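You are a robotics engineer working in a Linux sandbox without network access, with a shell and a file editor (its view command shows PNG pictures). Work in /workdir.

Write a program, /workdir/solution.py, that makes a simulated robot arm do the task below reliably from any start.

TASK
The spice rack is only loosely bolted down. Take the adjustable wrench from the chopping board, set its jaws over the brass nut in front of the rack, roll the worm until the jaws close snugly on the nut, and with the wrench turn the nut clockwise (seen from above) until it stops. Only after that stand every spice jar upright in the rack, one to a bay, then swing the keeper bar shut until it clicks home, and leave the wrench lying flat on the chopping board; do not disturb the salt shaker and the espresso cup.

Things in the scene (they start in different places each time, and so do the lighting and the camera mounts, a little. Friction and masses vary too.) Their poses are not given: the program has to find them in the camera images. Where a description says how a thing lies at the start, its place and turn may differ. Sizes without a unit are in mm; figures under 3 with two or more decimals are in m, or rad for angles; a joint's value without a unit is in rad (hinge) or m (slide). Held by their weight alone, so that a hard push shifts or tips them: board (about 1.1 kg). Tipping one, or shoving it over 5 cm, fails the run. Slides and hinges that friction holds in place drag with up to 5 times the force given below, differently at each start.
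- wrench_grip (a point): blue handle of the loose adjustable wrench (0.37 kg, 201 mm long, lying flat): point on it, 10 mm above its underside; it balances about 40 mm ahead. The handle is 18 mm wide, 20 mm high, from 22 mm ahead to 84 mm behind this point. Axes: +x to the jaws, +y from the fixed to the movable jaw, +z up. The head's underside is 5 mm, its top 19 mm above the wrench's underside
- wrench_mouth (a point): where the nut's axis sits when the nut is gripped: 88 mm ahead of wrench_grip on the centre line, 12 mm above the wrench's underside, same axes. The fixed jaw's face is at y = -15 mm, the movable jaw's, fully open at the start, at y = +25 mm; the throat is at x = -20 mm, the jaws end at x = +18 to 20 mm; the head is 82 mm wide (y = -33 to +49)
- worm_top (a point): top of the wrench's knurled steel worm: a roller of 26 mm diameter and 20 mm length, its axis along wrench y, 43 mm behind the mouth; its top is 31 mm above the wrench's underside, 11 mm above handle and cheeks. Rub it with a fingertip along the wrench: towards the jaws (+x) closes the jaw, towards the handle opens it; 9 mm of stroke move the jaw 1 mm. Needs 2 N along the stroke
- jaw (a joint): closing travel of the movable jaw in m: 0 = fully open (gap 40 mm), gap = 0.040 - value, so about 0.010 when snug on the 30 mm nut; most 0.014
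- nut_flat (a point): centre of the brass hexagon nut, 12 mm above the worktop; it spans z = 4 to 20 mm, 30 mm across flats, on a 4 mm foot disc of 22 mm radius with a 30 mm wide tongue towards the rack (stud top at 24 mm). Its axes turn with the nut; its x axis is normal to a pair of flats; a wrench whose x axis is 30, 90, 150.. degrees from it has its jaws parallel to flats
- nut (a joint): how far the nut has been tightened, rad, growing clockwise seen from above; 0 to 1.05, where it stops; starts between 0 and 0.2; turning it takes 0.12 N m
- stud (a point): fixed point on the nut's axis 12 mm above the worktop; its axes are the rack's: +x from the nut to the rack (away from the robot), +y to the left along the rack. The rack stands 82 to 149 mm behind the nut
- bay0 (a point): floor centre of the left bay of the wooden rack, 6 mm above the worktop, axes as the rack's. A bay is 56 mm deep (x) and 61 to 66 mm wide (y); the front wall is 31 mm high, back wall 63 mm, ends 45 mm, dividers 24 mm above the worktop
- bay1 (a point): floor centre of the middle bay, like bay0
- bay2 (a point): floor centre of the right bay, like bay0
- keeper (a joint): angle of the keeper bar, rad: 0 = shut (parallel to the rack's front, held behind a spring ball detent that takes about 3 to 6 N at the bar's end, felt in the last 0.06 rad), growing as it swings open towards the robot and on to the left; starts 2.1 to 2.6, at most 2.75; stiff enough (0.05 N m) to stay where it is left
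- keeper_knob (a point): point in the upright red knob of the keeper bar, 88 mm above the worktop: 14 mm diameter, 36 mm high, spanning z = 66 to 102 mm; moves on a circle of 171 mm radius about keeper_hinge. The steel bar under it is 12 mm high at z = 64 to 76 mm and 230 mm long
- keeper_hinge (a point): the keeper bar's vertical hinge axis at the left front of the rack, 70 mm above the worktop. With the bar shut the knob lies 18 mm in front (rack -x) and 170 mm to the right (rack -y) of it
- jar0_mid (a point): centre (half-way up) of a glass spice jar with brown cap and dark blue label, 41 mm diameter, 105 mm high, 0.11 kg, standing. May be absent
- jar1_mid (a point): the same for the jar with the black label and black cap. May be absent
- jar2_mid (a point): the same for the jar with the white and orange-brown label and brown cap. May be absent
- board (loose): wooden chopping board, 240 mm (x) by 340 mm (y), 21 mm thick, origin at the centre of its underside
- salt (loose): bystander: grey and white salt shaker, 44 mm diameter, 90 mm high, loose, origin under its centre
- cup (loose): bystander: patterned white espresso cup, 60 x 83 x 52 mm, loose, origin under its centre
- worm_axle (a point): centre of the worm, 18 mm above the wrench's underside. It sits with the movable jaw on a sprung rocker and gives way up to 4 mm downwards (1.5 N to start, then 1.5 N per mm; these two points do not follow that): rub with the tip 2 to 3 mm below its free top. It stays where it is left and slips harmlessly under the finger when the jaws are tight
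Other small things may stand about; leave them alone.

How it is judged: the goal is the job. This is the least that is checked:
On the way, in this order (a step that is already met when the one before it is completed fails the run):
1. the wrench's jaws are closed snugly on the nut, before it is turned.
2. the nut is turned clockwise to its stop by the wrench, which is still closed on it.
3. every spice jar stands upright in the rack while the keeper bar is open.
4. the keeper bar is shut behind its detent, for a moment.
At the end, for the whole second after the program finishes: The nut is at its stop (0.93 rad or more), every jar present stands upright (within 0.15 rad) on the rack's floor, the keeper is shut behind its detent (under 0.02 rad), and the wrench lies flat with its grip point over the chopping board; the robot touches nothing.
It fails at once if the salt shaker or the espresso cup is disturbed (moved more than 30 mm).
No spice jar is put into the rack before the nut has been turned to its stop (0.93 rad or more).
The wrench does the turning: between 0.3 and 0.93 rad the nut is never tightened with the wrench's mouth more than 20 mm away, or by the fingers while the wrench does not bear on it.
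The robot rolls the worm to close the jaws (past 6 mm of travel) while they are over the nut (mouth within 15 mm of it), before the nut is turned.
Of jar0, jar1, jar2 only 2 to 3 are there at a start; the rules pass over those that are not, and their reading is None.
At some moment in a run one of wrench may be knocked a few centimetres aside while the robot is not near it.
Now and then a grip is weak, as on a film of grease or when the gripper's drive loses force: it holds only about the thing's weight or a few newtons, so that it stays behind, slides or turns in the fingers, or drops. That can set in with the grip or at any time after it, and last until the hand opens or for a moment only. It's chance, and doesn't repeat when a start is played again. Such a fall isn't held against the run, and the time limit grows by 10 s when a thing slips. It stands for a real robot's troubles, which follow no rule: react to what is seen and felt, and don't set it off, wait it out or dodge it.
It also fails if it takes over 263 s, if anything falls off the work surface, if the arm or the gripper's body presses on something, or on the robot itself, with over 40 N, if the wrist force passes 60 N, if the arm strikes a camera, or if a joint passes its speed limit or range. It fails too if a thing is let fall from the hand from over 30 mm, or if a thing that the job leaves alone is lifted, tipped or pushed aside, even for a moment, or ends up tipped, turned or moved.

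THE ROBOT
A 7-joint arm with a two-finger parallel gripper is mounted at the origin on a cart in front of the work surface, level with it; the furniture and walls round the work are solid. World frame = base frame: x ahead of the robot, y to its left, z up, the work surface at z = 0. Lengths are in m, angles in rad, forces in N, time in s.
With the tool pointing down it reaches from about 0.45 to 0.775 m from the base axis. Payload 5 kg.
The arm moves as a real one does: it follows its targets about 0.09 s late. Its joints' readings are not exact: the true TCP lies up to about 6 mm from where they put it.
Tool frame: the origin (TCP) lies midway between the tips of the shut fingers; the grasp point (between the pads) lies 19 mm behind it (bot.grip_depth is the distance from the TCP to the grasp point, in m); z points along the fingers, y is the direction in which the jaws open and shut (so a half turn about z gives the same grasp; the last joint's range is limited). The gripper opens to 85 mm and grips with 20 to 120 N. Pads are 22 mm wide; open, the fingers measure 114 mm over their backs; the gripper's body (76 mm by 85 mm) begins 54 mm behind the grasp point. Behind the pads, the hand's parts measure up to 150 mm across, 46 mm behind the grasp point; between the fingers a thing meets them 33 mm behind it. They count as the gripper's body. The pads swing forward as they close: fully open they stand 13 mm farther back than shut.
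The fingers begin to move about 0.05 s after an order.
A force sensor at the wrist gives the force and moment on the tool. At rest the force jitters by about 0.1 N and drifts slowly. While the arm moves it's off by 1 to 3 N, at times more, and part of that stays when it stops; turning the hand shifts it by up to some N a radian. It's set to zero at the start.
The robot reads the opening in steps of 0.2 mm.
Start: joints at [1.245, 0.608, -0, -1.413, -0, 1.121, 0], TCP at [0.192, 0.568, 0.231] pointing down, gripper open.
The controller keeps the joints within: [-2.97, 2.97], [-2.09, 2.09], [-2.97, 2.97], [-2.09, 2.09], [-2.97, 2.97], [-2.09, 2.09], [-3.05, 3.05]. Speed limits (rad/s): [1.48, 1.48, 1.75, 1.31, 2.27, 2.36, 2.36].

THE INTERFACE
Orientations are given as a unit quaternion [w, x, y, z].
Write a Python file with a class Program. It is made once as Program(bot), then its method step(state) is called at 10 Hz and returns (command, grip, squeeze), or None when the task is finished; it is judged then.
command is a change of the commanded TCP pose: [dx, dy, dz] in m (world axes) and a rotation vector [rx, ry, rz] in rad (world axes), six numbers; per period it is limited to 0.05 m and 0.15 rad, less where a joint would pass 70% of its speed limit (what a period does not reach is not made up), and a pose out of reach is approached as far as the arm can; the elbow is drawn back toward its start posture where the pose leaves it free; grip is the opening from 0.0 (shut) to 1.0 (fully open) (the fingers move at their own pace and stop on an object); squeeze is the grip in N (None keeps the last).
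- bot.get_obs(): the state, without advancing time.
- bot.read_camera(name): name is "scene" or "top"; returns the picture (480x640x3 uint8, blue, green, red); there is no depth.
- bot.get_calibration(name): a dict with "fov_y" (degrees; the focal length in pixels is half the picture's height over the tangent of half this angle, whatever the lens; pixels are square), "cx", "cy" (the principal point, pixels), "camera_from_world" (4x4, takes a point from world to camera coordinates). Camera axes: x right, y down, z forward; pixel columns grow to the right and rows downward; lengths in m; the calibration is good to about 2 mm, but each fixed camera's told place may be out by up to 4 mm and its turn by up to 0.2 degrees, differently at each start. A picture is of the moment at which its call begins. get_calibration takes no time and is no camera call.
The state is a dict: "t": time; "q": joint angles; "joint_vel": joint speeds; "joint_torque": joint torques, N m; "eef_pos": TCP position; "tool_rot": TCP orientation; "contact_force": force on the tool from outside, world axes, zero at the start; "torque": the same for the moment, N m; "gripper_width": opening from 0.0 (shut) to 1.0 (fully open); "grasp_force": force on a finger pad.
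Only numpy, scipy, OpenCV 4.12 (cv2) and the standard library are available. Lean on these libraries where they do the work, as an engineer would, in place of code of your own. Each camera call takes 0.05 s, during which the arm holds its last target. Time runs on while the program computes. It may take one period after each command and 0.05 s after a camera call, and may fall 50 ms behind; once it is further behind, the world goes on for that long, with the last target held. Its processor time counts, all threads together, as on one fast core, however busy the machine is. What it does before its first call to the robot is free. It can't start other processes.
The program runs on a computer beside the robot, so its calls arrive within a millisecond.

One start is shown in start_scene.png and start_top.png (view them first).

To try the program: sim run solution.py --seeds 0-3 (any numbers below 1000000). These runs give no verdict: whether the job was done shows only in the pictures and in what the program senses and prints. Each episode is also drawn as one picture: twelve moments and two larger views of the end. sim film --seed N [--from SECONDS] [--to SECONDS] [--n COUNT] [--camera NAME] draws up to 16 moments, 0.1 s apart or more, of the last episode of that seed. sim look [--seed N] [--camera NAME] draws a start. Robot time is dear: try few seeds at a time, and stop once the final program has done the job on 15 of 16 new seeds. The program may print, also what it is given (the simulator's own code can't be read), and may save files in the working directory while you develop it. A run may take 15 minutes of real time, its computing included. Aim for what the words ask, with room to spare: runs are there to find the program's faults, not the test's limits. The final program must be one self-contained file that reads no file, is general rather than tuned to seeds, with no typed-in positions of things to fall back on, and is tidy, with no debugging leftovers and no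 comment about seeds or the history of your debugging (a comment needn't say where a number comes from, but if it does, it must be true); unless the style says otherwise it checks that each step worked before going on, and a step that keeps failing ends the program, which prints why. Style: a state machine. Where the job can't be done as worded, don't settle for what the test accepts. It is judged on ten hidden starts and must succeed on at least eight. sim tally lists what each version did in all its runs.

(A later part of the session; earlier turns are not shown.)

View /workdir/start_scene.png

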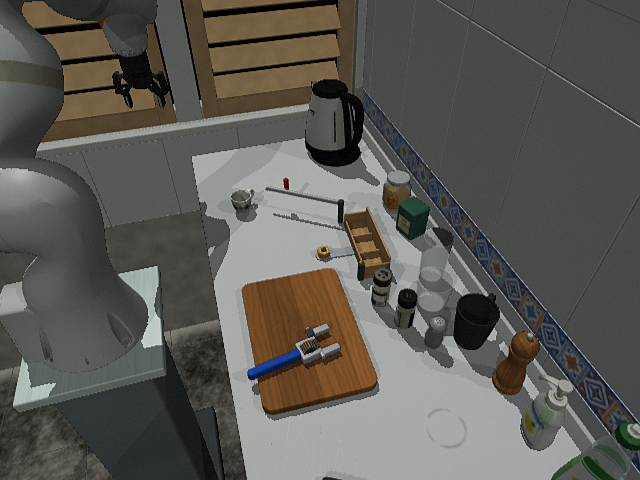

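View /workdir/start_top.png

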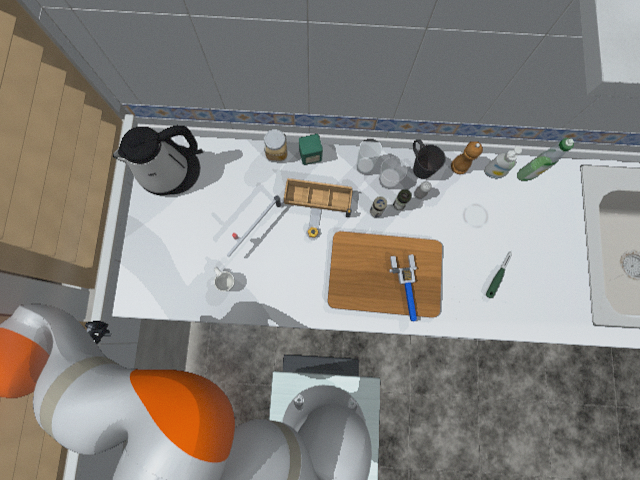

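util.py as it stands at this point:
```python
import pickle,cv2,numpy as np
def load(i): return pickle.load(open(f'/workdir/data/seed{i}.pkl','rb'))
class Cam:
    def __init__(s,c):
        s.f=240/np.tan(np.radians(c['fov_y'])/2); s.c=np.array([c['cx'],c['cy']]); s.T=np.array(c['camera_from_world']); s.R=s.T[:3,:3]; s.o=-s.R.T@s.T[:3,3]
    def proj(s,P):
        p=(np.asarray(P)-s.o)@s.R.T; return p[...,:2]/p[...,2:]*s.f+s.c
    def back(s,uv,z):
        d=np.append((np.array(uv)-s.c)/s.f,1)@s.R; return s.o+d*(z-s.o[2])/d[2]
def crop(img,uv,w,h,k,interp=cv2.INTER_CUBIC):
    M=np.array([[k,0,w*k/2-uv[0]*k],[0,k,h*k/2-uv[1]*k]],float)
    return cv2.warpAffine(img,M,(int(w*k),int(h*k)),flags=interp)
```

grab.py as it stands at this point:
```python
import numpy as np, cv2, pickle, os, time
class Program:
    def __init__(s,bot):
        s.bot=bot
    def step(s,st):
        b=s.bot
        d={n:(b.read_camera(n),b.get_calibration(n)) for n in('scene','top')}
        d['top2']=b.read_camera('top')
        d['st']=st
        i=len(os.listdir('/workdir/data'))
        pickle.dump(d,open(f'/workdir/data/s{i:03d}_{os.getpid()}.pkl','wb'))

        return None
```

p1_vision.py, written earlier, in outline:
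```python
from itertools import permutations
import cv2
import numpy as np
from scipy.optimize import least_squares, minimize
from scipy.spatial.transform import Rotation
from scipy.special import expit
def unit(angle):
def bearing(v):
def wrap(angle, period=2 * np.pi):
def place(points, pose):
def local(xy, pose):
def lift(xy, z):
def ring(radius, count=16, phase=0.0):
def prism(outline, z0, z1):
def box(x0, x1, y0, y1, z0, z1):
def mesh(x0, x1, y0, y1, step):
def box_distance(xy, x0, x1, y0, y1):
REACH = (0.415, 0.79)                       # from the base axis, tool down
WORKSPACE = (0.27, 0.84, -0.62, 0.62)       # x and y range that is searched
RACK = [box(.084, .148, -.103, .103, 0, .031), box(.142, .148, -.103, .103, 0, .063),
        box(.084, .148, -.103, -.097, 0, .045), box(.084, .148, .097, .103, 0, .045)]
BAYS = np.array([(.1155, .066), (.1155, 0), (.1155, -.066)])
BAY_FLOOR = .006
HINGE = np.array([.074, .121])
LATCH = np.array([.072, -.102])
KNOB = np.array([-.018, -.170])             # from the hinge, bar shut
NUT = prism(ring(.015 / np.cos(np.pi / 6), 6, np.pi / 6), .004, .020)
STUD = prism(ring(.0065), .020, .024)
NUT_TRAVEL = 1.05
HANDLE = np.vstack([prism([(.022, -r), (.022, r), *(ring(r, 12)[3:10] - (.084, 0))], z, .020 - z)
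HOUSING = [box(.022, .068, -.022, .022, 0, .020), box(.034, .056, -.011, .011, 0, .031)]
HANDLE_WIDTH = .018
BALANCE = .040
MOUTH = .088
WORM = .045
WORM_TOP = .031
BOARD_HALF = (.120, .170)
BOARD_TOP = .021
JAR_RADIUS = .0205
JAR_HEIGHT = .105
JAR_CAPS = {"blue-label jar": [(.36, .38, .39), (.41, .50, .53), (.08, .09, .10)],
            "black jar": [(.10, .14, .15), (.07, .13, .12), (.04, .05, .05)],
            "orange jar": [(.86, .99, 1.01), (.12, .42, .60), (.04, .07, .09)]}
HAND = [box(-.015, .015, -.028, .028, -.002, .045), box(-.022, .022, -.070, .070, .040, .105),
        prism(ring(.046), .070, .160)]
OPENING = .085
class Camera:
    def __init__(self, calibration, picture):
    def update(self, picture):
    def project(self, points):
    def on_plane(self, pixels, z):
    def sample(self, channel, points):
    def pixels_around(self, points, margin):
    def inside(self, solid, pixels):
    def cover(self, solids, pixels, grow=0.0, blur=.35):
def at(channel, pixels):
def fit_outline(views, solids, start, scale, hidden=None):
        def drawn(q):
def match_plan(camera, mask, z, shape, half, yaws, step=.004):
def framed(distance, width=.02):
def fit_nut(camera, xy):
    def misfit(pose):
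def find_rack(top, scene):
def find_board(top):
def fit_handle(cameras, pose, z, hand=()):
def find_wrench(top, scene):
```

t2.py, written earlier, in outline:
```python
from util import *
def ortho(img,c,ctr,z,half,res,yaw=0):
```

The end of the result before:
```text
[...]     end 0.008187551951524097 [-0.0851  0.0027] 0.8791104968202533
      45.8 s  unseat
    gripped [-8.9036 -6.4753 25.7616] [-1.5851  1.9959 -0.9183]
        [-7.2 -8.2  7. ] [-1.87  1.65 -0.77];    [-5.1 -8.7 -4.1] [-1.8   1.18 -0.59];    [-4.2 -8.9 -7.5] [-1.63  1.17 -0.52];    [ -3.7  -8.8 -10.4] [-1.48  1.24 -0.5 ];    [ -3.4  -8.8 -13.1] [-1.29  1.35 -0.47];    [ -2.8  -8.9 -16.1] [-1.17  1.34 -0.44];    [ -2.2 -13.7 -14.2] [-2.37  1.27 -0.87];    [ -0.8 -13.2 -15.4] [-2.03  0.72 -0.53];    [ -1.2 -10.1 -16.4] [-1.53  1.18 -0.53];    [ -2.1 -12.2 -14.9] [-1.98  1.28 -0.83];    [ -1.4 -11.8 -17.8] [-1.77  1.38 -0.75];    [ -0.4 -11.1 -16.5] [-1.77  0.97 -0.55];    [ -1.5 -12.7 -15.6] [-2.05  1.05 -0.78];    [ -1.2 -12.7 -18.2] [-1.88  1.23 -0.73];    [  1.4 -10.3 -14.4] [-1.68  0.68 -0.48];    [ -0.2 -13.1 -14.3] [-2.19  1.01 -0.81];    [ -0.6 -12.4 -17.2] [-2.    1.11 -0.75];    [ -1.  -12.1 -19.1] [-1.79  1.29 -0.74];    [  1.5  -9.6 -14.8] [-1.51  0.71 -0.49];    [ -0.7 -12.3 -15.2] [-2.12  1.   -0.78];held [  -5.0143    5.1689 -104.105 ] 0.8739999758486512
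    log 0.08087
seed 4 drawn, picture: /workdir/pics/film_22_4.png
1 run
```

```bash
cd /workdir; cat > lg.py <<'E'
import pickle,sys,numpy as np
np.set_printoptions(suppress=True,linewidth=200,precision=2)
log,pics=pickle.load(open(f'/workdir/logs/{sys.argv[1]}.pkl','rb'))
a,b=map(float,sys.argv[2:4]); k=int(sys.argv[4]) if len(sys.argv)>4 else 1
for st,c in log[::k]:
    if a<=st['t']<=b: print('%.1f'%st['t'],((st['eef_pos']+c[3])*1e3).round(1),(c[0]*1e3).round(1),'%.2f'%c[1],st['contact_force'].round(1),st['torque'],'%.1f %.0f'%(st['gripper_width']*85,st['grasp_force']))
E
python3 lg.py 0.08087 9.3 11.5;python3 lg.py 0.08087 18.5 24.5; python3 -c "
from util import *
log,pics=pickle.load(open('logs/0.08087.pkl','rb'))
P=[p for p in pics if p[1]=='scene']
o=[crop(p[2],Cam(p[3]).proj([.51,.13,.02]),100,90,4) for p in P[2:14]]
cv2.imwrite('a.png',np.vstack([np.hstack(o[i*4:i*4+4]) for i in range(3)]))"
```

View /workdir/a.png

```text
9.3 [ 448.7 -206.8   80. ] [ 448.7 -206.8   80. ] 0.99 [0.1 0.2 0.2] [ 0.01 -0.01 -0.  ] 55.1 0
9.4 [ 448.7 -206.8   80. ] [ 448.7 -206.8   80. ] 0.99 [0.1 0.5 0.3] [-0.02 -0.01 -0.  ] 55.1 0
9.6 [ 448.8 -206.9   78.3] [ 448.7 -206.8   74.5] 0.99 [ 0.4 -0.1  1. ] [ 0.01 -0.01  0.01] 55.1 0
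9.7 [ 448.9 -207.    70.8] [ 448.7 -206.8   61.3] 0.99 [0.7 0.2 1.7] [-0.   -0.02  0.01] 55.1 0
9.8 [ 448.9 -206.9   57.5] [ 448.7 -206.8   45.7] 0.99 [-0.   0.1  0.8] [ 0.02 -0.01 -0.  ] 55.1 0
9.9 [ 448.7 -206.9   42.8] [ 448.7 -206.8   32.5] 0.99 [-0.3 -0.3  0.4] [-0.01  0.01 -0.  ] 55.1 0
10.0 [ 448.5 -206.8   31.9] [ 448.7 -206.8   27. ] 0.99 [ 0.  -0.5 -0.9] [ 0.01 -0.02 -0.01] 55.1 0
10.1 [ 448.5 -206.8   27.2] [ 448.7 -206.8   26. ] 0.99 [-0.1  0.5 -0.9] [0.03 0.01 0.01] 55.1 0
10.2 [ 448.6 -206.8   25.8] [ 448.7 -206.8   25. ] 0.99 [0.1 0.4 0.1] [ 0.01 -0.   -0.01] 55.1 0
10.3 [ 448.7 -206.8   24.8] [ 448.7 -206.8   24. ] 0.99 [-0.   0.2  0.2] [ 0.    0.01 -0.02] 55.1 0
10.4 [ 448.6 -206.8   24.1] [ 448.7 -206.8   24. ] 0.99 [ 0.3  0.1 -0.4] [ 0.01 -0.01 -0.01] 49.2 0
10.5 [ 448.7 -206.8   24. ] [ 448.7 -206.8   24. ] 0.99 [-0.2  0.2  0.1] [0.   0.01 0.01] 34.3 0
10.6 [ 448.7 -206.9   24. ] [ 448.7 -206.8   24. ] 0.99 [ 0.6 -0.1  0.1] [-0.08 -0.1  -0.01] 19.4 0
10.7 [ 448.9 -207.    24.3] [ 448.7 -206.8   24. ] 0.99 [-1.7  0.8 17.6] [0.1  0.34 0.04] 15.5 97
10.8 [ 448.9 -207.    24.3] [ 448.7 -206.8   24. ] 0.99 [-1.6  1.  17.7] [0.12 0.34 0.03] 15.5 97
10.9 [ 448.7 -206.9   24.7] [ 448.7 -206.8   26. ] 0.99 [ 0.2  0.4 -3.4] [-0.12  0.02 -0.01] 15.5 97
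11.0 [ 448.5 -206.8   27.2] [ 448.7 -206.8   30.5] 0.99 [ 0.5  0.4 -3.8] [-0.14  0.07  0.01] 15.5 97
11.1 [ 448.5 -206.8   31.5] [ 448.7 -206.8   35. ] 0.99 [ 0.2  0.8 -3.4] [-0.14  0.06 -0.  ] 15.5 97
11.2 [ 448.6 -206.8   35.2] [ 448.7 -206.8   37. ] 0.99 [ 0.2  0.3 -2.9] [-0.11  0.07  0.01] 15.5 97
11.3 [ 448.8 -206.4   36.7] [ 449.3 -205.4   37. ] 0.99 [-0.1  0.2 -2.9] [-0.15  0.08 -0.  ] 15.5 97
11.4 [ 449.7 -204.3   36.9] [ 451.1 -201.3   37. ] 0.99 [-0.5 -0.3 -3.6] [-0.15  0.09 -0.  ] 15.5 97
11.5 [ 451.7 -199.6   36.9] [ 453.9 -194.7   37. ] 0.99 [ 0.3 -0.2 -3.4] [-0.17  0.09 -0.  ] 15.5 97
18.6 [473.9 116.7   3.4] [474.  116.7   3.1] 0.24 [-4.  -1.1 16.3] [-0.24  0.88  0.  ] 15.5 100
18.7 [473.9 116.7   3.5] [473.9 116.7   3.9] 0.24 [-0.3  0.3 -0.8] [-0.    0.1   0.01] 15.5 98
18.8 [473.9 116.7   3.8] [473.9 116.7   3.9] 0.24 [ 0.3  0.7 -2.6] [-0.    0.08 -0.01] 15.5 97
18.9 [473.8 116.7   4. ] [473.9 116.7   4.4] 0.24 [ 0.   0.4 -3.4] [-0.06  0.14 -0.01] 15.5 97
19.0 [473.8 116.7   4.3] [473.9 116.7   4.4] 0.24 [ 0.2  0.3 -3.6] [-0.02  0.17  0.01] 15.5 97
19.1 [473.8 116.7   4.3] [473.9 116.7   4.4] 0.24 [ 0.4  0.5 -3.5] [-0.03  0.15 -0.02] 15.5 97
19.2 [473.9 116.7   4.3] [474.2 116.8   4.4] 0.24 [ 0.2  0.6 -3. ] [-0.03  0.13 -0.01] 15.5 97
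19.3 [474.1 116.8   4.3] [474.5 116.9   4.4] 0.24 [ 0.2  0.5 -3.5] [-0.06  0.14 -0.01] 15.5 97
19.4 [474.4 116.8   4.3] [474.8 116.9   4.4] 0.24 [ 0.1  0.6 -3.5] [-0.02  0.14  0.01] 15.5 97
19.5 [474.7 116.9   4.3] [475.1 117.    4.4] 0.24 [-0.1  0.9 -3.6] [-0.03  0.14  0.01] 15.5 97
19.6 [475.  117.    4.3] [475.3 117.1   4.4] 0.24 [ 0.4  0.6 -3.3] [-0.01  0.15 -0.02] 15.5 97
19.7 [475.3 117.    4.3] [475.6 117.1   4.4] 0.24 [ 0.1  0.8 -3.2] [-0.03  0.14  0.01] 15.5 97
19.8 [475.6 117.1   4.3] [475.9 117.2   4.4] 0.24 [ 0.2  0.8 -3.8] [-0.03  0.14 -0.  ] 15.5 97
19.9 [475.8 117.2   4.3] [476.2 117.3   4.4] 0.24 [ 0.   0.8 -3.3] [-0.04  0.14  0.  ] 15.5 97
20.0 [476.1 117.2   4.3] [476.5 117.3   4.4] 0.24 [-0.1  0.9 -3.3] [-0.02  0.14  0.  ] 15.5 97
20.1 [476.4 117.3   4.3] [476.8 117.4   4.4] 0.24 [ 0.1  0.5 -3.7] [-0.03  0.14 -0.01] 15.5 97
20.2 [476.7 117.4   4.3] [477.1 117.5   4.4] 0.24 [ 0.1  0.7 -3.2] [-0.01  0.13 -0.01] 15.5 97
20.3 [477.  117.4   4.3] [477.3 117.5   4.4] 0.24 [ 0.1  0.8 -3.2] [-0.03  0.13  0.01] 15.5 97
20.4 [477.3 117.5   4.3] [477.6 117.6   4.4] 0.24 [ 0.1  0.4 -3.2] [-0.04  0.14 -0.02] 15.5 97
20.5 [477.5 117.6   4.3] [477.9 117.7   4.4] 0.24 [ 0.5  0.8 -3.3] [-0.03  0.12 -0.01] 15.5 97
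20.6 [477.8 117.7   4.3] [478.2 117.7   4.4] 0.24 [ 0.4  0.7 -3.2] [-0.02  0.13 -0.01] 15.5 97
20.7 [478.1 117.7   4.3] [478.5 117.8   4.4] 0.24 [-0.1  0.7 -3.3] [-0.01  0.18 -0.01] 15.5 97
20.8 [478.3 117.8   4.3] [478.8 117.9   4.4] 0.24 [-1.1  0.6 -3.4] [-0.06  0.38  0.01] 15.5 97
20.9 [478.5 117.8   4.3] [479.  117.9   4.4] 0.24 [-1.9  0.6 -2.9] [-0.1   0.63  0.04] 15.5 97
21.0 [478.6 117.9   4.3] [479.3 118.    4.4] 0.24 [-3.6  0.3 -2.6] [-0.11  0.89  0.07] 15.5 97
21.1 [478.5 117.9   4.2] [478.1 117.8   4.3] 0.24 [-1.4  0.9 -3.1] [-0.    0.44  0.03] 15.5 97
21.2 [478.1 117.8   4.2] [478.1 117.8   4.3] 0.24 [-0.5  0.5 -3. ] [-0.02  0.16 -0.01] 15.5 97
21.3 [477.6 117.6   4.2] [476.7 117.4   4.3] 0.24 [-0.   0.9 -3.3] [-0.04  0.13 -0.  ] 15.5 97
21.4 [476.6 117.4   4.2] [476.7 117.4   4.3] 0.24 [-0.5  0.8 -3.6] [-0.03  0.16 -0.01] 15.5 97
21.5 [476.5 117.4   4.2] [476.7 117.4   4.3] 0.24 [-0.1  0.6 -3.4] [-0.04  0.12 -0.01] 15.5 97
21.6 [476.5 117.5   4.2] [476.6 117.7   4.3] 0.24 [-0.3  0.8 -3.2] [-0.02  0.15 -0.02] 15.5 97
21.7 [476.5 117.7   4.2] [476.5 118.    4.3] 0.24 [ 0.1  1.  -3.3] [-0.02  0.14  0.  ] 15.5 97
21.8 [476.4 118.    4.2] [476.5 118.3   4.3] 0.24 [-0.1  0.6 -3. ] [-0.01  0.14 -0.01] 15.5 97
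21.9 [476.3 118.3   4.2] [476.4 118.6   4.3] 0.24 [ 0.1  1.1 -3.4] [-0.04  0.13 -0.01] 15.5 97
22.0 [476.2 118.6   4.2] [476.3 118.8   4.3] 0.24 [ 0.1  0.8 -3. ] [-0.02  0.13 -0.01] 15.5 97
22.1 [476.2 118.9   4.2] [476.3 119.1   4.3] 0.24 [ 0.5  0.9 -3.2] [-0.03  0.14 -0.01] 15.5 97
22.2 [476.1 119.2   4.2] [476.2 119.4   4.3] 0.24 [ 0.3  0.6 -3.3] [-0.03  0.13 -0.01] 15.5 97
22.3 [476.  119.4   4.2] [476.1 119.7   4.3] 0.24 [ 0.7  1.  -3.3] [-0.03  0.13 -0.01] 15.5 97
22.4 [476.  119.7   4.2] [476.1 120.    4.3] 0.24 [ 0.5  0.9 -3.2] [-0.03  0.13  0.01] 15.5 97
22.5 [475.9 120.    4.2] [476.  120.3   4.3] 0.24 [ 0.2  1.  -3.4] [-0.02  0.14  0.01] 15.5 97
22.6 [475.8 120.3   4.2] [475.9 120.6   4.3] 0.24 [ 0.   0.7 -3.5] [-0.04  0.12 -0.02] 15.5 97
22.7 [475.8 120.6   4.2] [475.9 120.8   4.3] 0.24 [ 0.1  0.7 -3.5] [-0.02  0.13 -0.01] 15.5 97
22.8 [475.7 120.9   4.2] [475.8 121.1   4.3] 0.24 [-0.2  0.7 -3.6] [-0.03  0.13 -0.01] 15.5 97
22.9 [475.6 121.2   4.2] [475.7 121.4   4.3] 0.24 [ 0.2  0.5 -3.7] [-0.03  0.12 -0.01] 15.5 97
23.0 [475.6 121.4   4.2] [475.7 121.7   4.3] 0.24 [ 0.7  0.4 -3.7] [-0.03  0.11 -0.01] 15.5 97
23.1 [475.5 121.7   4.2] [475.6 122.    4.3] 0.24 [ 0.3  0.7 -3.5] [-0.05  0.14 -0.01] 15.5 97
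23.2 [475.4 122.    4.2] [475.5 122.3   4.3] 0.24 [ 0.   0.6 -3.4] [-0.03  0.14  0.01] 15.5 97
23.3 [475.4 122.3   4.2] [475.4 122.6   4.3] 0.24 [ 0.1  0.2 -3. ] [-0.04  0.16  0.  ] 15.5 97
23.4 [475.3 122.6   4.2] [475.4 122.8   4.3] 0.24 [ 0.   0.5 -3.1] [-0.05  0.16 -0.02] 15.5 97
23.5 [475.2 122.9   4.2] [475.3 123.1   4.3] 0.24 [-0.   0.2 -3.2] [-0.04  0.14 -0.01] 15.5 97
23.6 [475.1 123.2   4.2] [475.2 123.4   4.3] 0.24 [ 0.3  0.6 -3.3] [-0.04  0.12 -0.  ] 15.5 97
23.7 [475.1 123.4   4.2] [475.2 123.7   4.3] 0.24 [ 0.6 -1.  -3.5] [-0.31  0.   -0.1 ] 15.5 97
23.8 [475.1 123.6   4.2] [475.1 124.    4.3] 0.24 [ 1.1 -2.1 -3.2] [-0.56 -0.06 -0.23] 15.5 97
23.9 [475.1 123.5   4.2] [475.2 123.1   4.2] 0.24 [ 0.8 -1.  -3.3] [-0.34 -0.   -0.12] 15.5 97
24.0 [475.1 123.1   4.1] [475.2 123.1   4.2] 0.24 [-0.1  0.2 -3.4] [-0.04  0.14 -0.  ] 15.5 97
24.1 [475.  123.2   3.9] [475.1 123.4   3.7] 0.24 [ 0.1  0.2 -2.8] [-0.06  0.12 -0.03] 15.5 97
24.2 [475.  123.3   3.7] [475.1 123.4   3.7] 0.24 [0.2 0.3 0.3] [0.02 0.01 0.01] 21.4 0
24.3 [475.1 123.4   3.7] [475.1 123.4   3.7] 0.24 [-0.2  0.4  0.2] [0.   0.02 0.01] 34.5 0
24.4 [475.1 123.4   3.7] [475.1 123.4   3.7] 0.24 [0.1 0.5 0.1] [0.02 0.01 0.  ] 35.1 0
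24.5 [475.1 123.4   3.7] [475.1 123.4   3.7] 0.24 [0.  0.6 0.2] [ 0.01 -0.01  0.01] 35.1 0
```

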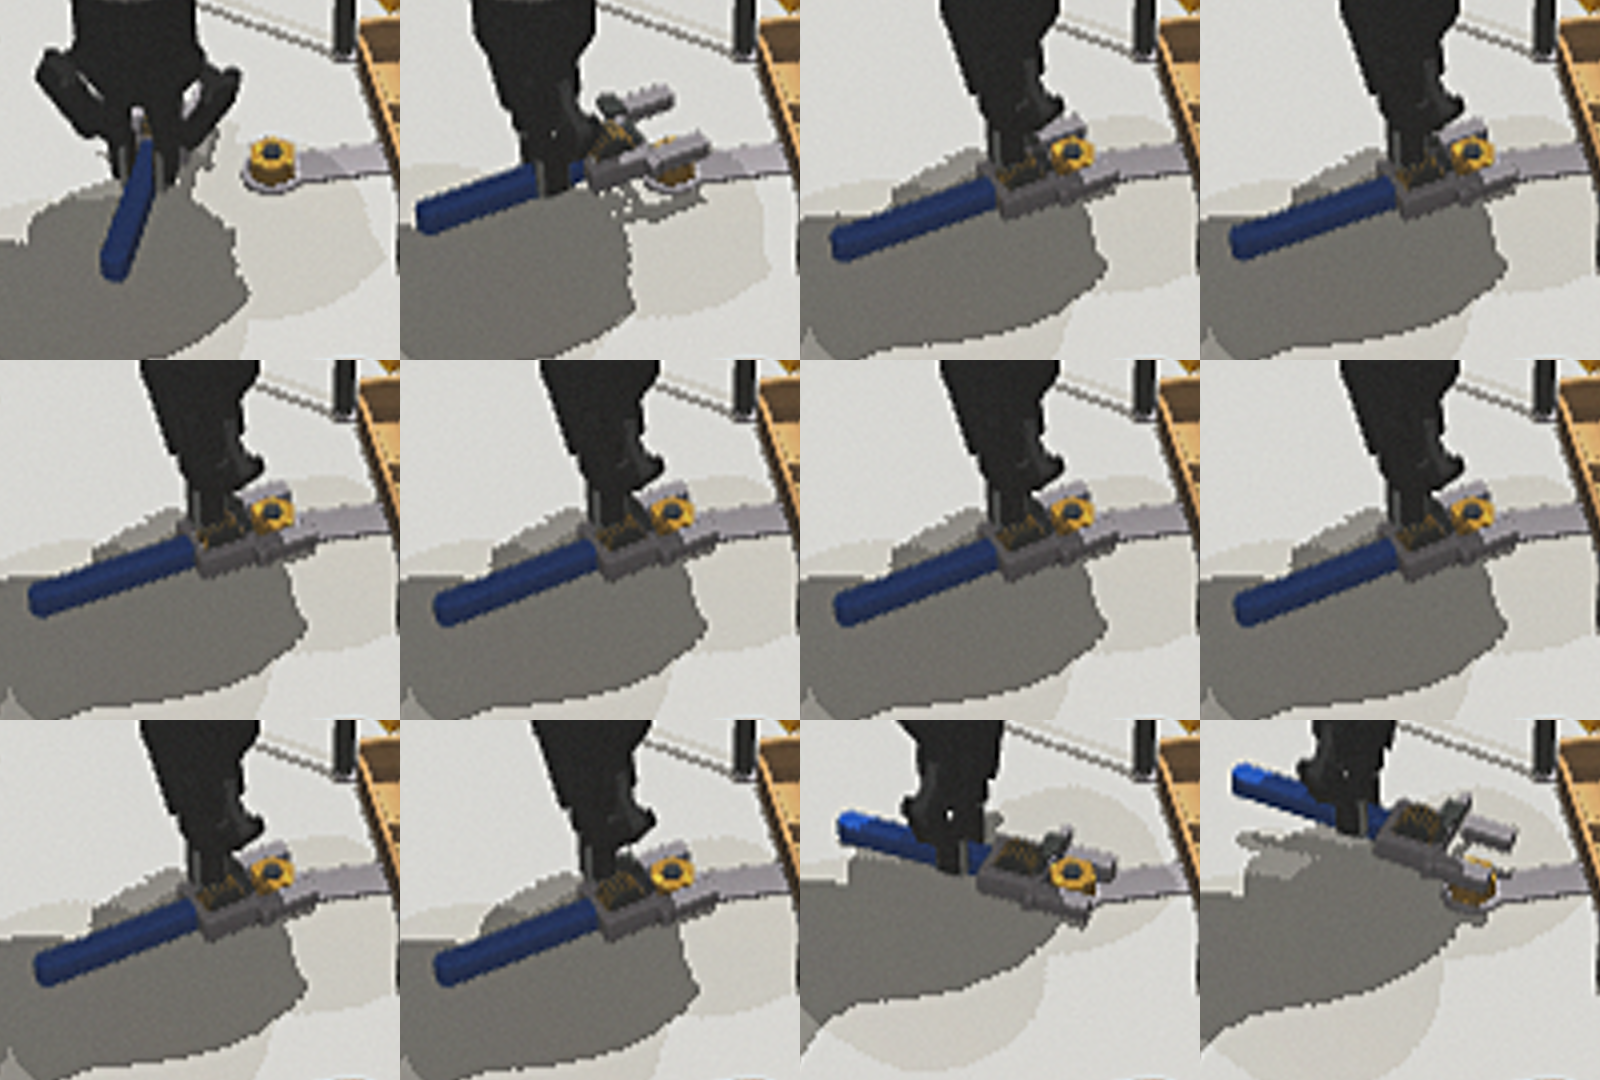

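```bash
cd /workdir; for s in $(seq 20 39); do mkdir -p tmpd; sim run grab.py --seeds $s >/dev/null; mv data/s0*.pkl data/seed$s.pkl; done; rmdir tmpd; cat > t10.py <<'E'
from util import load,crop
from p1_vision import *
np.set_printoptions(suppress=True,linewidth=200)
o=[]
for s in range(40):
    d=load(s); T=Camera(d['top'][1],d['top'][0]); S=Camera(d['scene'][1],d['scene'][0]); rack,ph=find_rack(T,S); b=find_board(T); w,z=find_wrench(T,S)
    J=find_jars([T,S],list(JAR_CAPS))
    g=mesh(.3,.6,.1,.55,.003).reshape(-1,2)
    sc=0
    for c in (T,S):
        sp=ring(1,24)
        v=[c.sample(c.grey,lift(g[:,None]+r*sp,.051)) for r in (.024,.029,.034)]
        sc=sc+np.sqrt(np.abs(v[0]-v[1])+np.abs(v[1]-v[2])+1e-3).mean(1)
    cup=g[sc.argmax()]; sec=sc[np.hypot(*(g-cup).T)>.05].max()
    h=rack[2]+ph+np.pi/6; e=rack[2]-.526
    def sweep(a,b_): return np.array([rack[:2]-r*unit(t) for t in np.linspace(a,b_,30) for r in np.linspace(.05,.172,12)])
    A=sweep(h,e);B=sweep(h+np.pi/3,e+np.pi/3)
    bd=lambda P: box_distance(local(P,b),-.12,.12,-.17,.17).min()-.009
    print(s,rack.round(3),round(ph,2),'cup',cup.round(3),'%.2f %.2f'%(sc.max(),sec),'A cup %.0f board %.0f | B board %.0f'%(1e3*(np.hypot(*(A-cup).T).min()-.039),1e3*bd(A),1e3*bd(B)),'wr r %.3f z %.3f'%(np.hypot(*w[:2]),z),np.array(list(J.values())).round(3).tolist())
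    if s<24: o.append(np.hstack([crop(d[k][0],c.project(lift(cup,.03)),50,50,4) for k,c in(('top',T),('scene',S))]))
cv2.imwrite('a.png',np.vstack([np.hstack(o[i*4:i*4+4]) for i in range(6)]))
E
OMP_NUM_THREADS=1 python3 t10.py
```

View /workdir/a.png

```text
0 [ 0.57   0.145 -0.099] -0.19 cup [0.393 0.313] 1.37 0.85 A cup 38 board 228 | B board 101 wr r 0.523 z 0.023 [[0.675, -0.203], [0.645, -0.091]]
1 [0.572 0.06  0.089] -0.04 cup [0.357 0.292] 1.34 0.89 A cup 131 board 83 | B board 9 wr r 0.532 z 0.020 [[0.713, -0.089], [0.639, -0.201]]
2 [ 0.554  0.131 -0.084] -0.12 cup [0.345 0.334] 1.45 0.85 A cup 86 board 176 | B board 64 wr r 0.489 z 0.021 [[0.675, -0.209], [0.705, -0.067]]
3 [0.529 0.115 0.019] -0.18 cup [0.351 0.349] 1.50 0.91 A cup 114 board 108 | B board 2 wr r 0.553 z 0.024 [[0.701, -0.099], [0.665, -0.174]]
4 [ 0.564  0.143 -0.091] -0.2 cup [0.345 0.322] 1.36 0.86 A cup 73 board 138 | B board 16 wr r 0.494 z 0.018 [[0.697, -0.085], [0.648, -0.289], [0.65, -0.179]]
5 [ 0.562  0.111 -0.043] -0.19 cup [0.363 0.295] 1.45 0.92 A cup 67 board 175 | B board 60 wr r 0.491 z 0.021 [[0.686, -0.207], [0.681, -0.119]]
6 [ 0.514  0.185 -0.023] -0.18 cup [0.372 0.361] 1.43 0.92 A cup 48 board 209 | B board 98 wr r 0.531 z 0.025 [[0.669, -0.079], [0.658, -0.193]]
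7 [ 0.555  0.08  -0.055] -0.2 cup [0.351 0.337] 1.47 0.93 A cup 134 board 86 | B board -36 wr r 0.557 z 0.021 [[0.65, -0.087], [0.662, -0.219]]
8 [0.551 0.085 0.058] -0.1 cup [0.369 0.322] 1.38 0.89 A cup 123 board 50 | B board -40 wr r 0.452 z 0.022 [[0.641, -0.108], [0.666, -0.203]]
9 [0.519 0.161 0.052] -0.14 cup [0.348 0.328] 1.42 1.02 A cup 51 board 135 | B board 34 wr r 0.426 z 0.018 [[0.659, -0.24], [0.644, -0.037], [0.614, -0.156]]
10 [ 0.563  0.163 -0.072] -0.14 cup [0.378 0.334] 1.23 0.83 A cup 47 board 223 | B board 105 wr r 0.462 z 0.019 [[0.628, -0.204], [0.617, -0.071], [0.71, -0.101]]
11 [ 0.504  0.157 -0.094] -0.13 cup [0.339 0.304] 1.40 0.98 A cup 14 board 91 | B board -24 wr r 0.505 z 0.023 [[0.661, -0.241], [0.616, -0.364]]
12 [ 0.515  0.24  -0.069] -0.14 cup [0.36  0.334] 1.41 0.89 A cup -30 board 206 | B board 94 wr r 0.494 z 0.022 [[0.604, -0.031], [0.617, -0.197], [0.661, -0.251]]
13 [ 0.58   0.087 -0.048] -0.14 cup [0.348 0.31 ] 1.38 0.91 A cup 117 board 149 | B board 40 wr r 0.526 z 0.022 [[0.642, -0.166], [0.631, -0.089], [0.628, -0.236]]
14 [0.599 0.033 0.075] -0.17 cup [0.405 0.361] 1.40 0.92 A cup 217 board 55 | B board -48 wr r 0.635 z 0.028 [[0.687, -0.132], [0.687, -0.209]]
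15 [ 0.534  0.211 -0.092] -0.14 cup [0.366 0.289] 1.35 0.89 A cup -26 board 171 | B board 55 wr r 0.428 z 0.021 [[0.675, -0.141], [0.631, -0.273]]
16 [ 0.56   0.165 -0.03 ] -0.1 cup [0.369 0.31 ] 1.43 0.90 A cup 31 board 217 | B board 110 wr r 0.520 z 0.022 [[0.674, -0.136], [0.682, -0.224]]
17 [ 0.56   0.107 -0.026] -0.06 cup [0.39  0.295] 1.38 0.89 A cup 62 board 81 | B board -20 wr r 0.536 z 0.024 [[0.672, -0.061], [0.641, -0.269]]
18 [ 0.503  0.221 -0.085] -0.11 cup [0.381 0.337] 1.50 1.10 A cup -13 board 229 | B board 113 wr r 0.500 z 0.020 [[0.597, -0.309], [0.629, -0.059]]
19 [ 0.56   0.035 -0.088] -0.17 cup [0.363 0.289] 1.36 0.90 A cup 126 board 35 | B board -80 wr r 0.438 z 0.022 [[0.65, -0.179], [0.665, -0.247]]
20 [0.559 0.085 0.005] -0.07 cup [0.408 0.334] 1.32 0.98 A cup 124 board 72 | B board -27 wr r 0.498 z 0.022 [[0.67, -0.079], [0.652, -0.195]]
21 [ 0.537  0.226 -0.085] -0.15 cup [0.378 0.316] 1.42 0.93 A cup -28 board 235 | B board 120 wr r 0.538 z 0.018 [[0.635, -0.312], [0.648, -0.085], [0.672, -0.172]]
22 [0.583 0.097 0.029] -0.09 cup [0.345 0.331] 1.41 0.85 A cup 136 board 62 | B board -33 wr r 0.449 z 0.023 [[0.652, -0.283], [0.667, -0.214], [0.644, -0.073]]
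23 [ 0.561  0.127 -0.084] -0.08 cup [0.405 0.349] 1.17 0.94 A cup 85 board 186 | B board 80 wr r 0.615 z 0.025 [[0.644, -0.068], [0.649, -0.269], [0.676, -0.164]]
24 [ 0.518  0.198 -0.003] -0.02 cup [0.333 0.322] 1.42 0.93 A cup 14 board 124 | B board 38 wr r 0.466 z 0.025 [[0.601, -0.387], [0.626, -0.262], [0.631, -0.028]]
25 [ 0.517  0.173 -0.024] -0.03 cup [0.363 0.325] 1.21 1.03 A cup 23 board 143 | B board 46 wr r 0.496 z 0.025 [[0.667, -0.159], [0.646, -0.266], [0.658, -0.006]]
26 [0.573 0.043 0.041] -0.04 cup [0.333 0.349] 1.15 0.84 A cup 203 board 48 | B board -32 wr r 0.550 z 0.022 [[0.633, -0.223], [0.622, -0.123], [0.689, -0.107]]
27 [ 0.56   0.111 -0.036] -0.17 cup [0.369 0.307] 1.33 0.89 A cup 75 board 111 | B board -1 wr r 0.460 z 0.023 [[0.67, -0.175], [0.663, -0.244]]
28 [ 0.576  0.106 -0.09 ] -0.09 cup [0.339 0.331] 1.34 0.88 A cup 120 board 44 | B board -58 wr r 0.512 z 0.023 [[0.621, -0.225], [0.681, -0.09]]
29 [ 0.551  0.175 -0.046] -0.14 cup [0.36  0.313] 1.40 0.89 A cup 25 board 113 | B board 3 wr r 0.466 z 0.020 [[0.601, -0.401], [0.64, -0.217]]
30 [0.593 0.066 0.023] -0.2 cup [0.381 0.304] 1.27 0.87 A cup 128 board 18 | B board -64 wr r 0.430 z 0.023 [[0.637, -0.272], [0.655, -0.194]]
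31 [ 0.546  0.162 -0.007] -0.12 cup [0.387 0.361] 1.46 0.91 A cup 73 board 144 | B board 43 wr r 0.563 z 0.021 [[0.675, -0.03], [0.683, -0.204]]
32 [ 0.514  0.221 -0.038] -0.05 cup [0.348 0.355] 1.44 0.91 A cup 8 board 117 | B board 15 wr r 0.481 z 0.024 [[0.563, -0.378], [0.651, -0.074]]
33 [ 0.541  0.188 -0.051] -0.07 cup [0.393 0.292] 1.24 0.97 A cup -28 board 173 | B board 68 wr r 0.464 z 0.022 [[0.709, -0.077], [0.67, -0.262]]
34 [0.468 0.018 0.029] -0.17 cup [0.336 0.307] 1.40 1.03 A cup 168 board 83 | B board -26 wr r 0.470 z 0.022 [[0.638, -0.18], [0.703, -0.078]]
35 [0.56  0.175 0.091] -0.19 cup [0.339 0.343] 1.22 0.92 A cup 76 board 206 | B board 103 wr r 0.527 z 0.026 [[0.662, -0.191], [0.646, -0.29], [0.664, -0.053]]
36 [ 0.549  0.195 -0.019] -0.08 cup [0.399 0.295] 1.34 0.86 A cup -28 board 112 | B board 9 wr r 0.478 z 0.020 [[0.697, -0.113], [0.669, -0.179]]
37 [0.55  0.208 0.039] 0.0 cup [0.387 0.292] 1.38 0.92 A cup -27 board 146 | B board 69 wr r 0.466 z 0.026 [[0.62, -0.261], [0.606, -0.158], [0.647, -0.059]]
38 [0.554 0.091 0.027] -0.07 cup [0.351 0.325] 1.50 0.90 A cup 121 board 73 | B board -22 wr r 0.519 z 0.024 [[0.68, -0.083], [0.628, -0.354], [0.655, -0.18]]
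39 [ 0.503  0.15  -0.039] -0.1 cup [0.378 0.286] 1.32 0.97 A cup 9 board 109 | B board 6 wr r 0.485 z 0.021 [[0.631, -0.165], [0.647, -0.078], [0.659, -0.232]]
```

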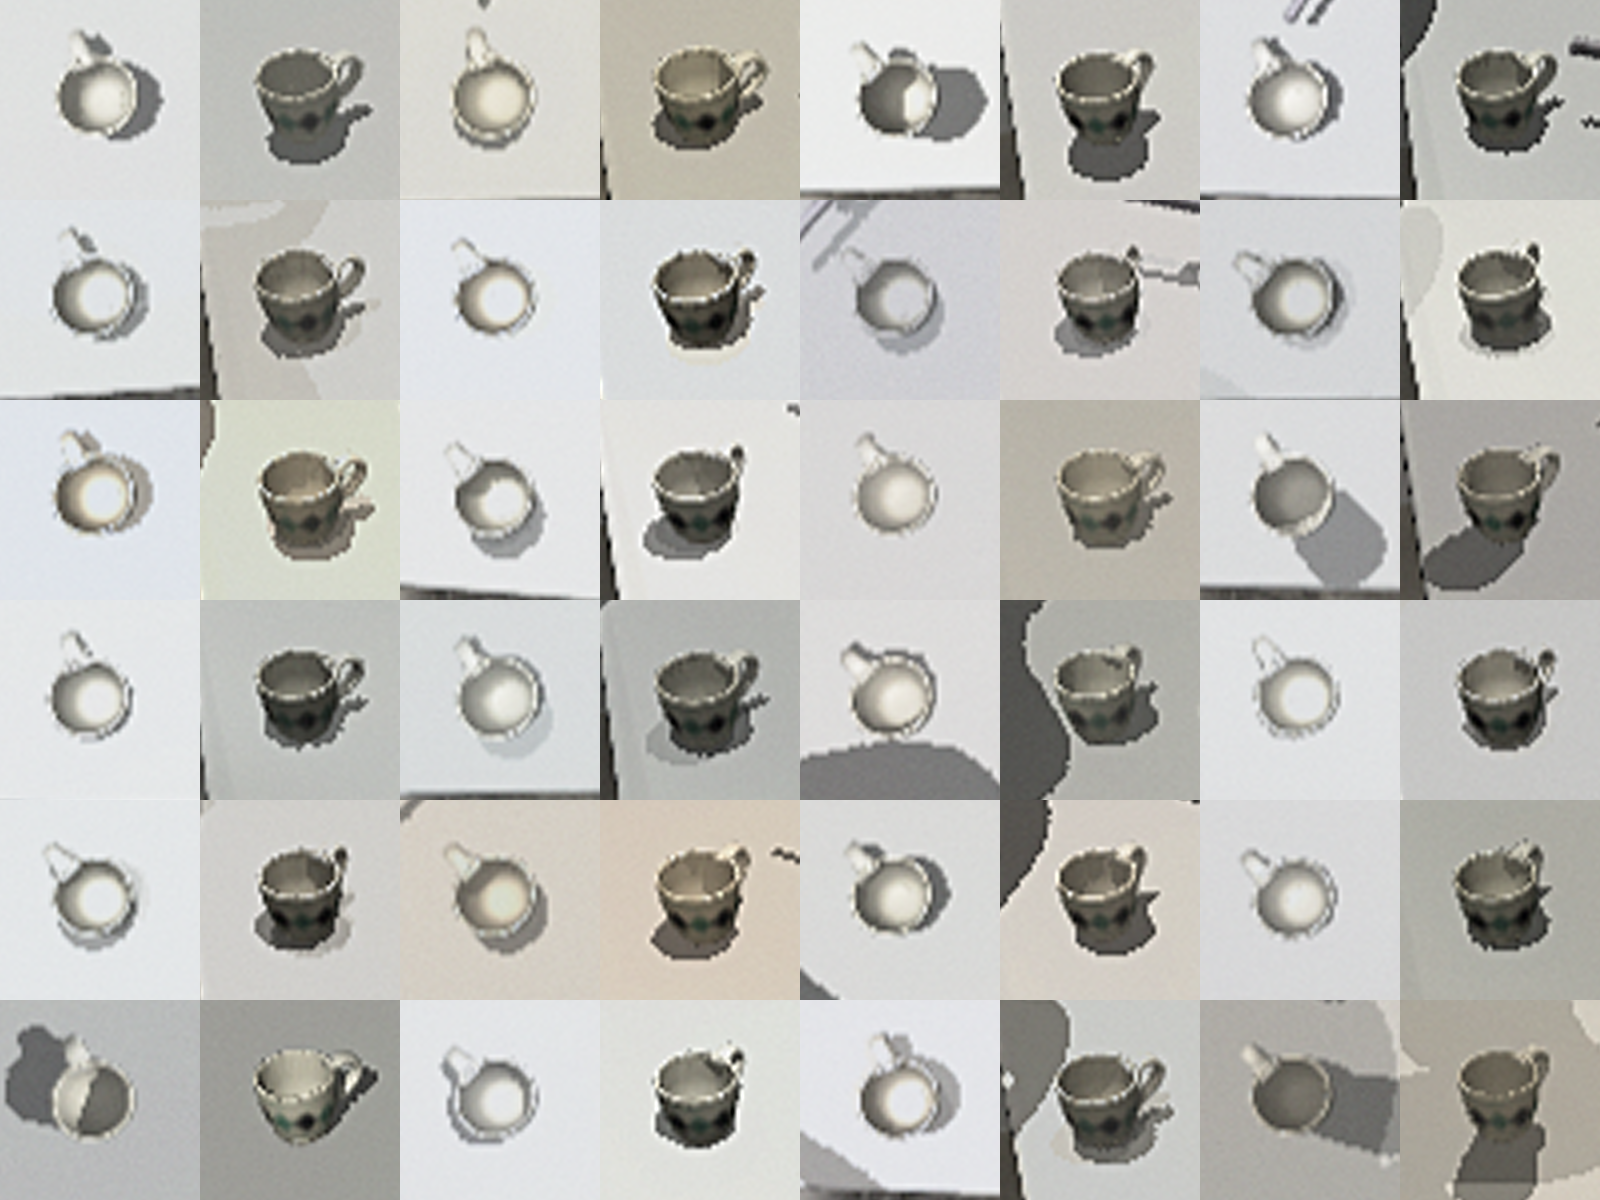

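```bash
cd /workdir; python3 -c "
from util import *
D=[load(i) for i in (34,32,39,26,30,36)]
ims=[cv2.resize(d['top'][0][110:350,170:530],None,fx=1.5,fy=1.5,interpolation=cv2.INTER_CUBIC) for d in D]
cv2.imwrite('a.png',np.vstack([np.hstack(ims[i*3:i*3+3]) for i in range(2)]))"
```

View /workdir/a.png

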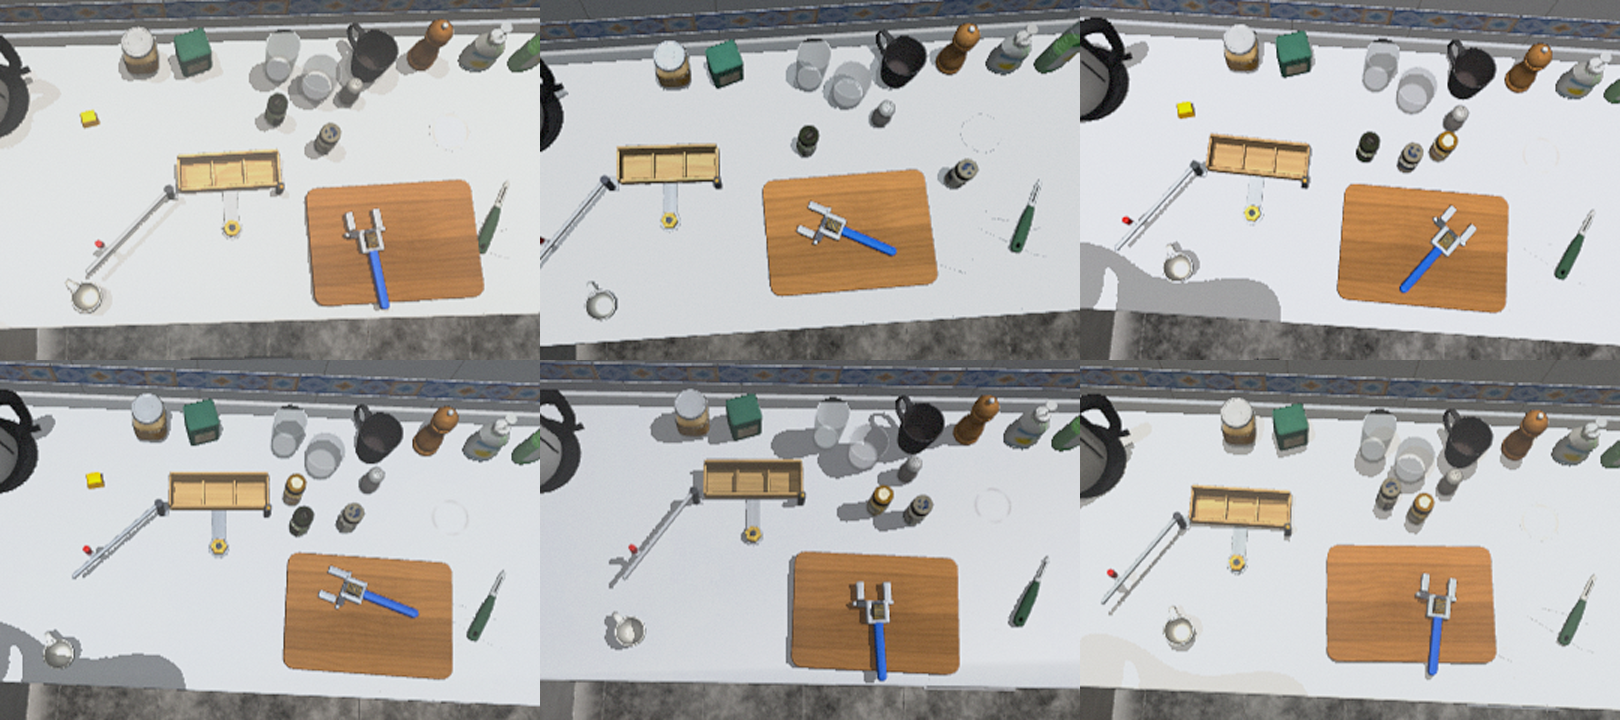

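```bash
cd /workdir; cat > t11.py <<'E'
from util import load,crop
from p1_vision import *
np.set_printoptions(suppress=True,linewidth=200)
o=[];acc=[]
for s in (1,10,33,36,34,26,11,6,13,39,19,4):
    d=load(s); T=Camera(d['top'][1],d['top'][0]); S=Camera(d['scene'][1],d['scene'][0]); rack,ph=find_rack(T,S)
    J=find_jars([T,S],list(JAR_CAPS))
    g=mesh(.55,.9,-.42,.06,.002)
    occ=np.ones(g.shape[:2])
    for c in(T,S):
        m=np.clip((np.abs(c.smooth-1).max(2)-.05)/.08,0,1)
        m=cv2.morphologyEx(m,cv2.MORPH_CLOSE,np.ones((5,5)))
        for z in (.03,.045,.06,.075): occ=np.minimum(occ,c.sample(m,lift(g,z)))
    im=cv2.cvtColor((255-occ*200).astype(np.uint8),8)
    for p in J.values(): cv2.circle(im,(int((p[1]+.42)/.002),int((p[0]-.55)/.002)),10,(0,0,255),1)
    o.append(cv2.resize(im[::-1,::-1],None,fx=1.6,fy=1.6))
cv2.imwrite('a.png',np.vstack([np.hstack(o[i*4:i*4+4]) for i in range(3)]))
from t2 import ortho,grid
import util
A=[]
for k in('top','scene'):
  A.append(np.hstack([grid(np.median([ortho(d[k][0],util.Cam(d[k][1]),(.78,-.15),z,(.12,.12),.0006) for d in map(load,range(20))],0).astype(np.uint8),(.12,.12),.0006) for z in(0,.08,.1,.14)]))
cv2.imwrite('b.png',np.vstack(A))
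E
OMP_NUM_THREADS=1 python3 t11.py
```

View /workdir/a.png

View /workdir/b.png

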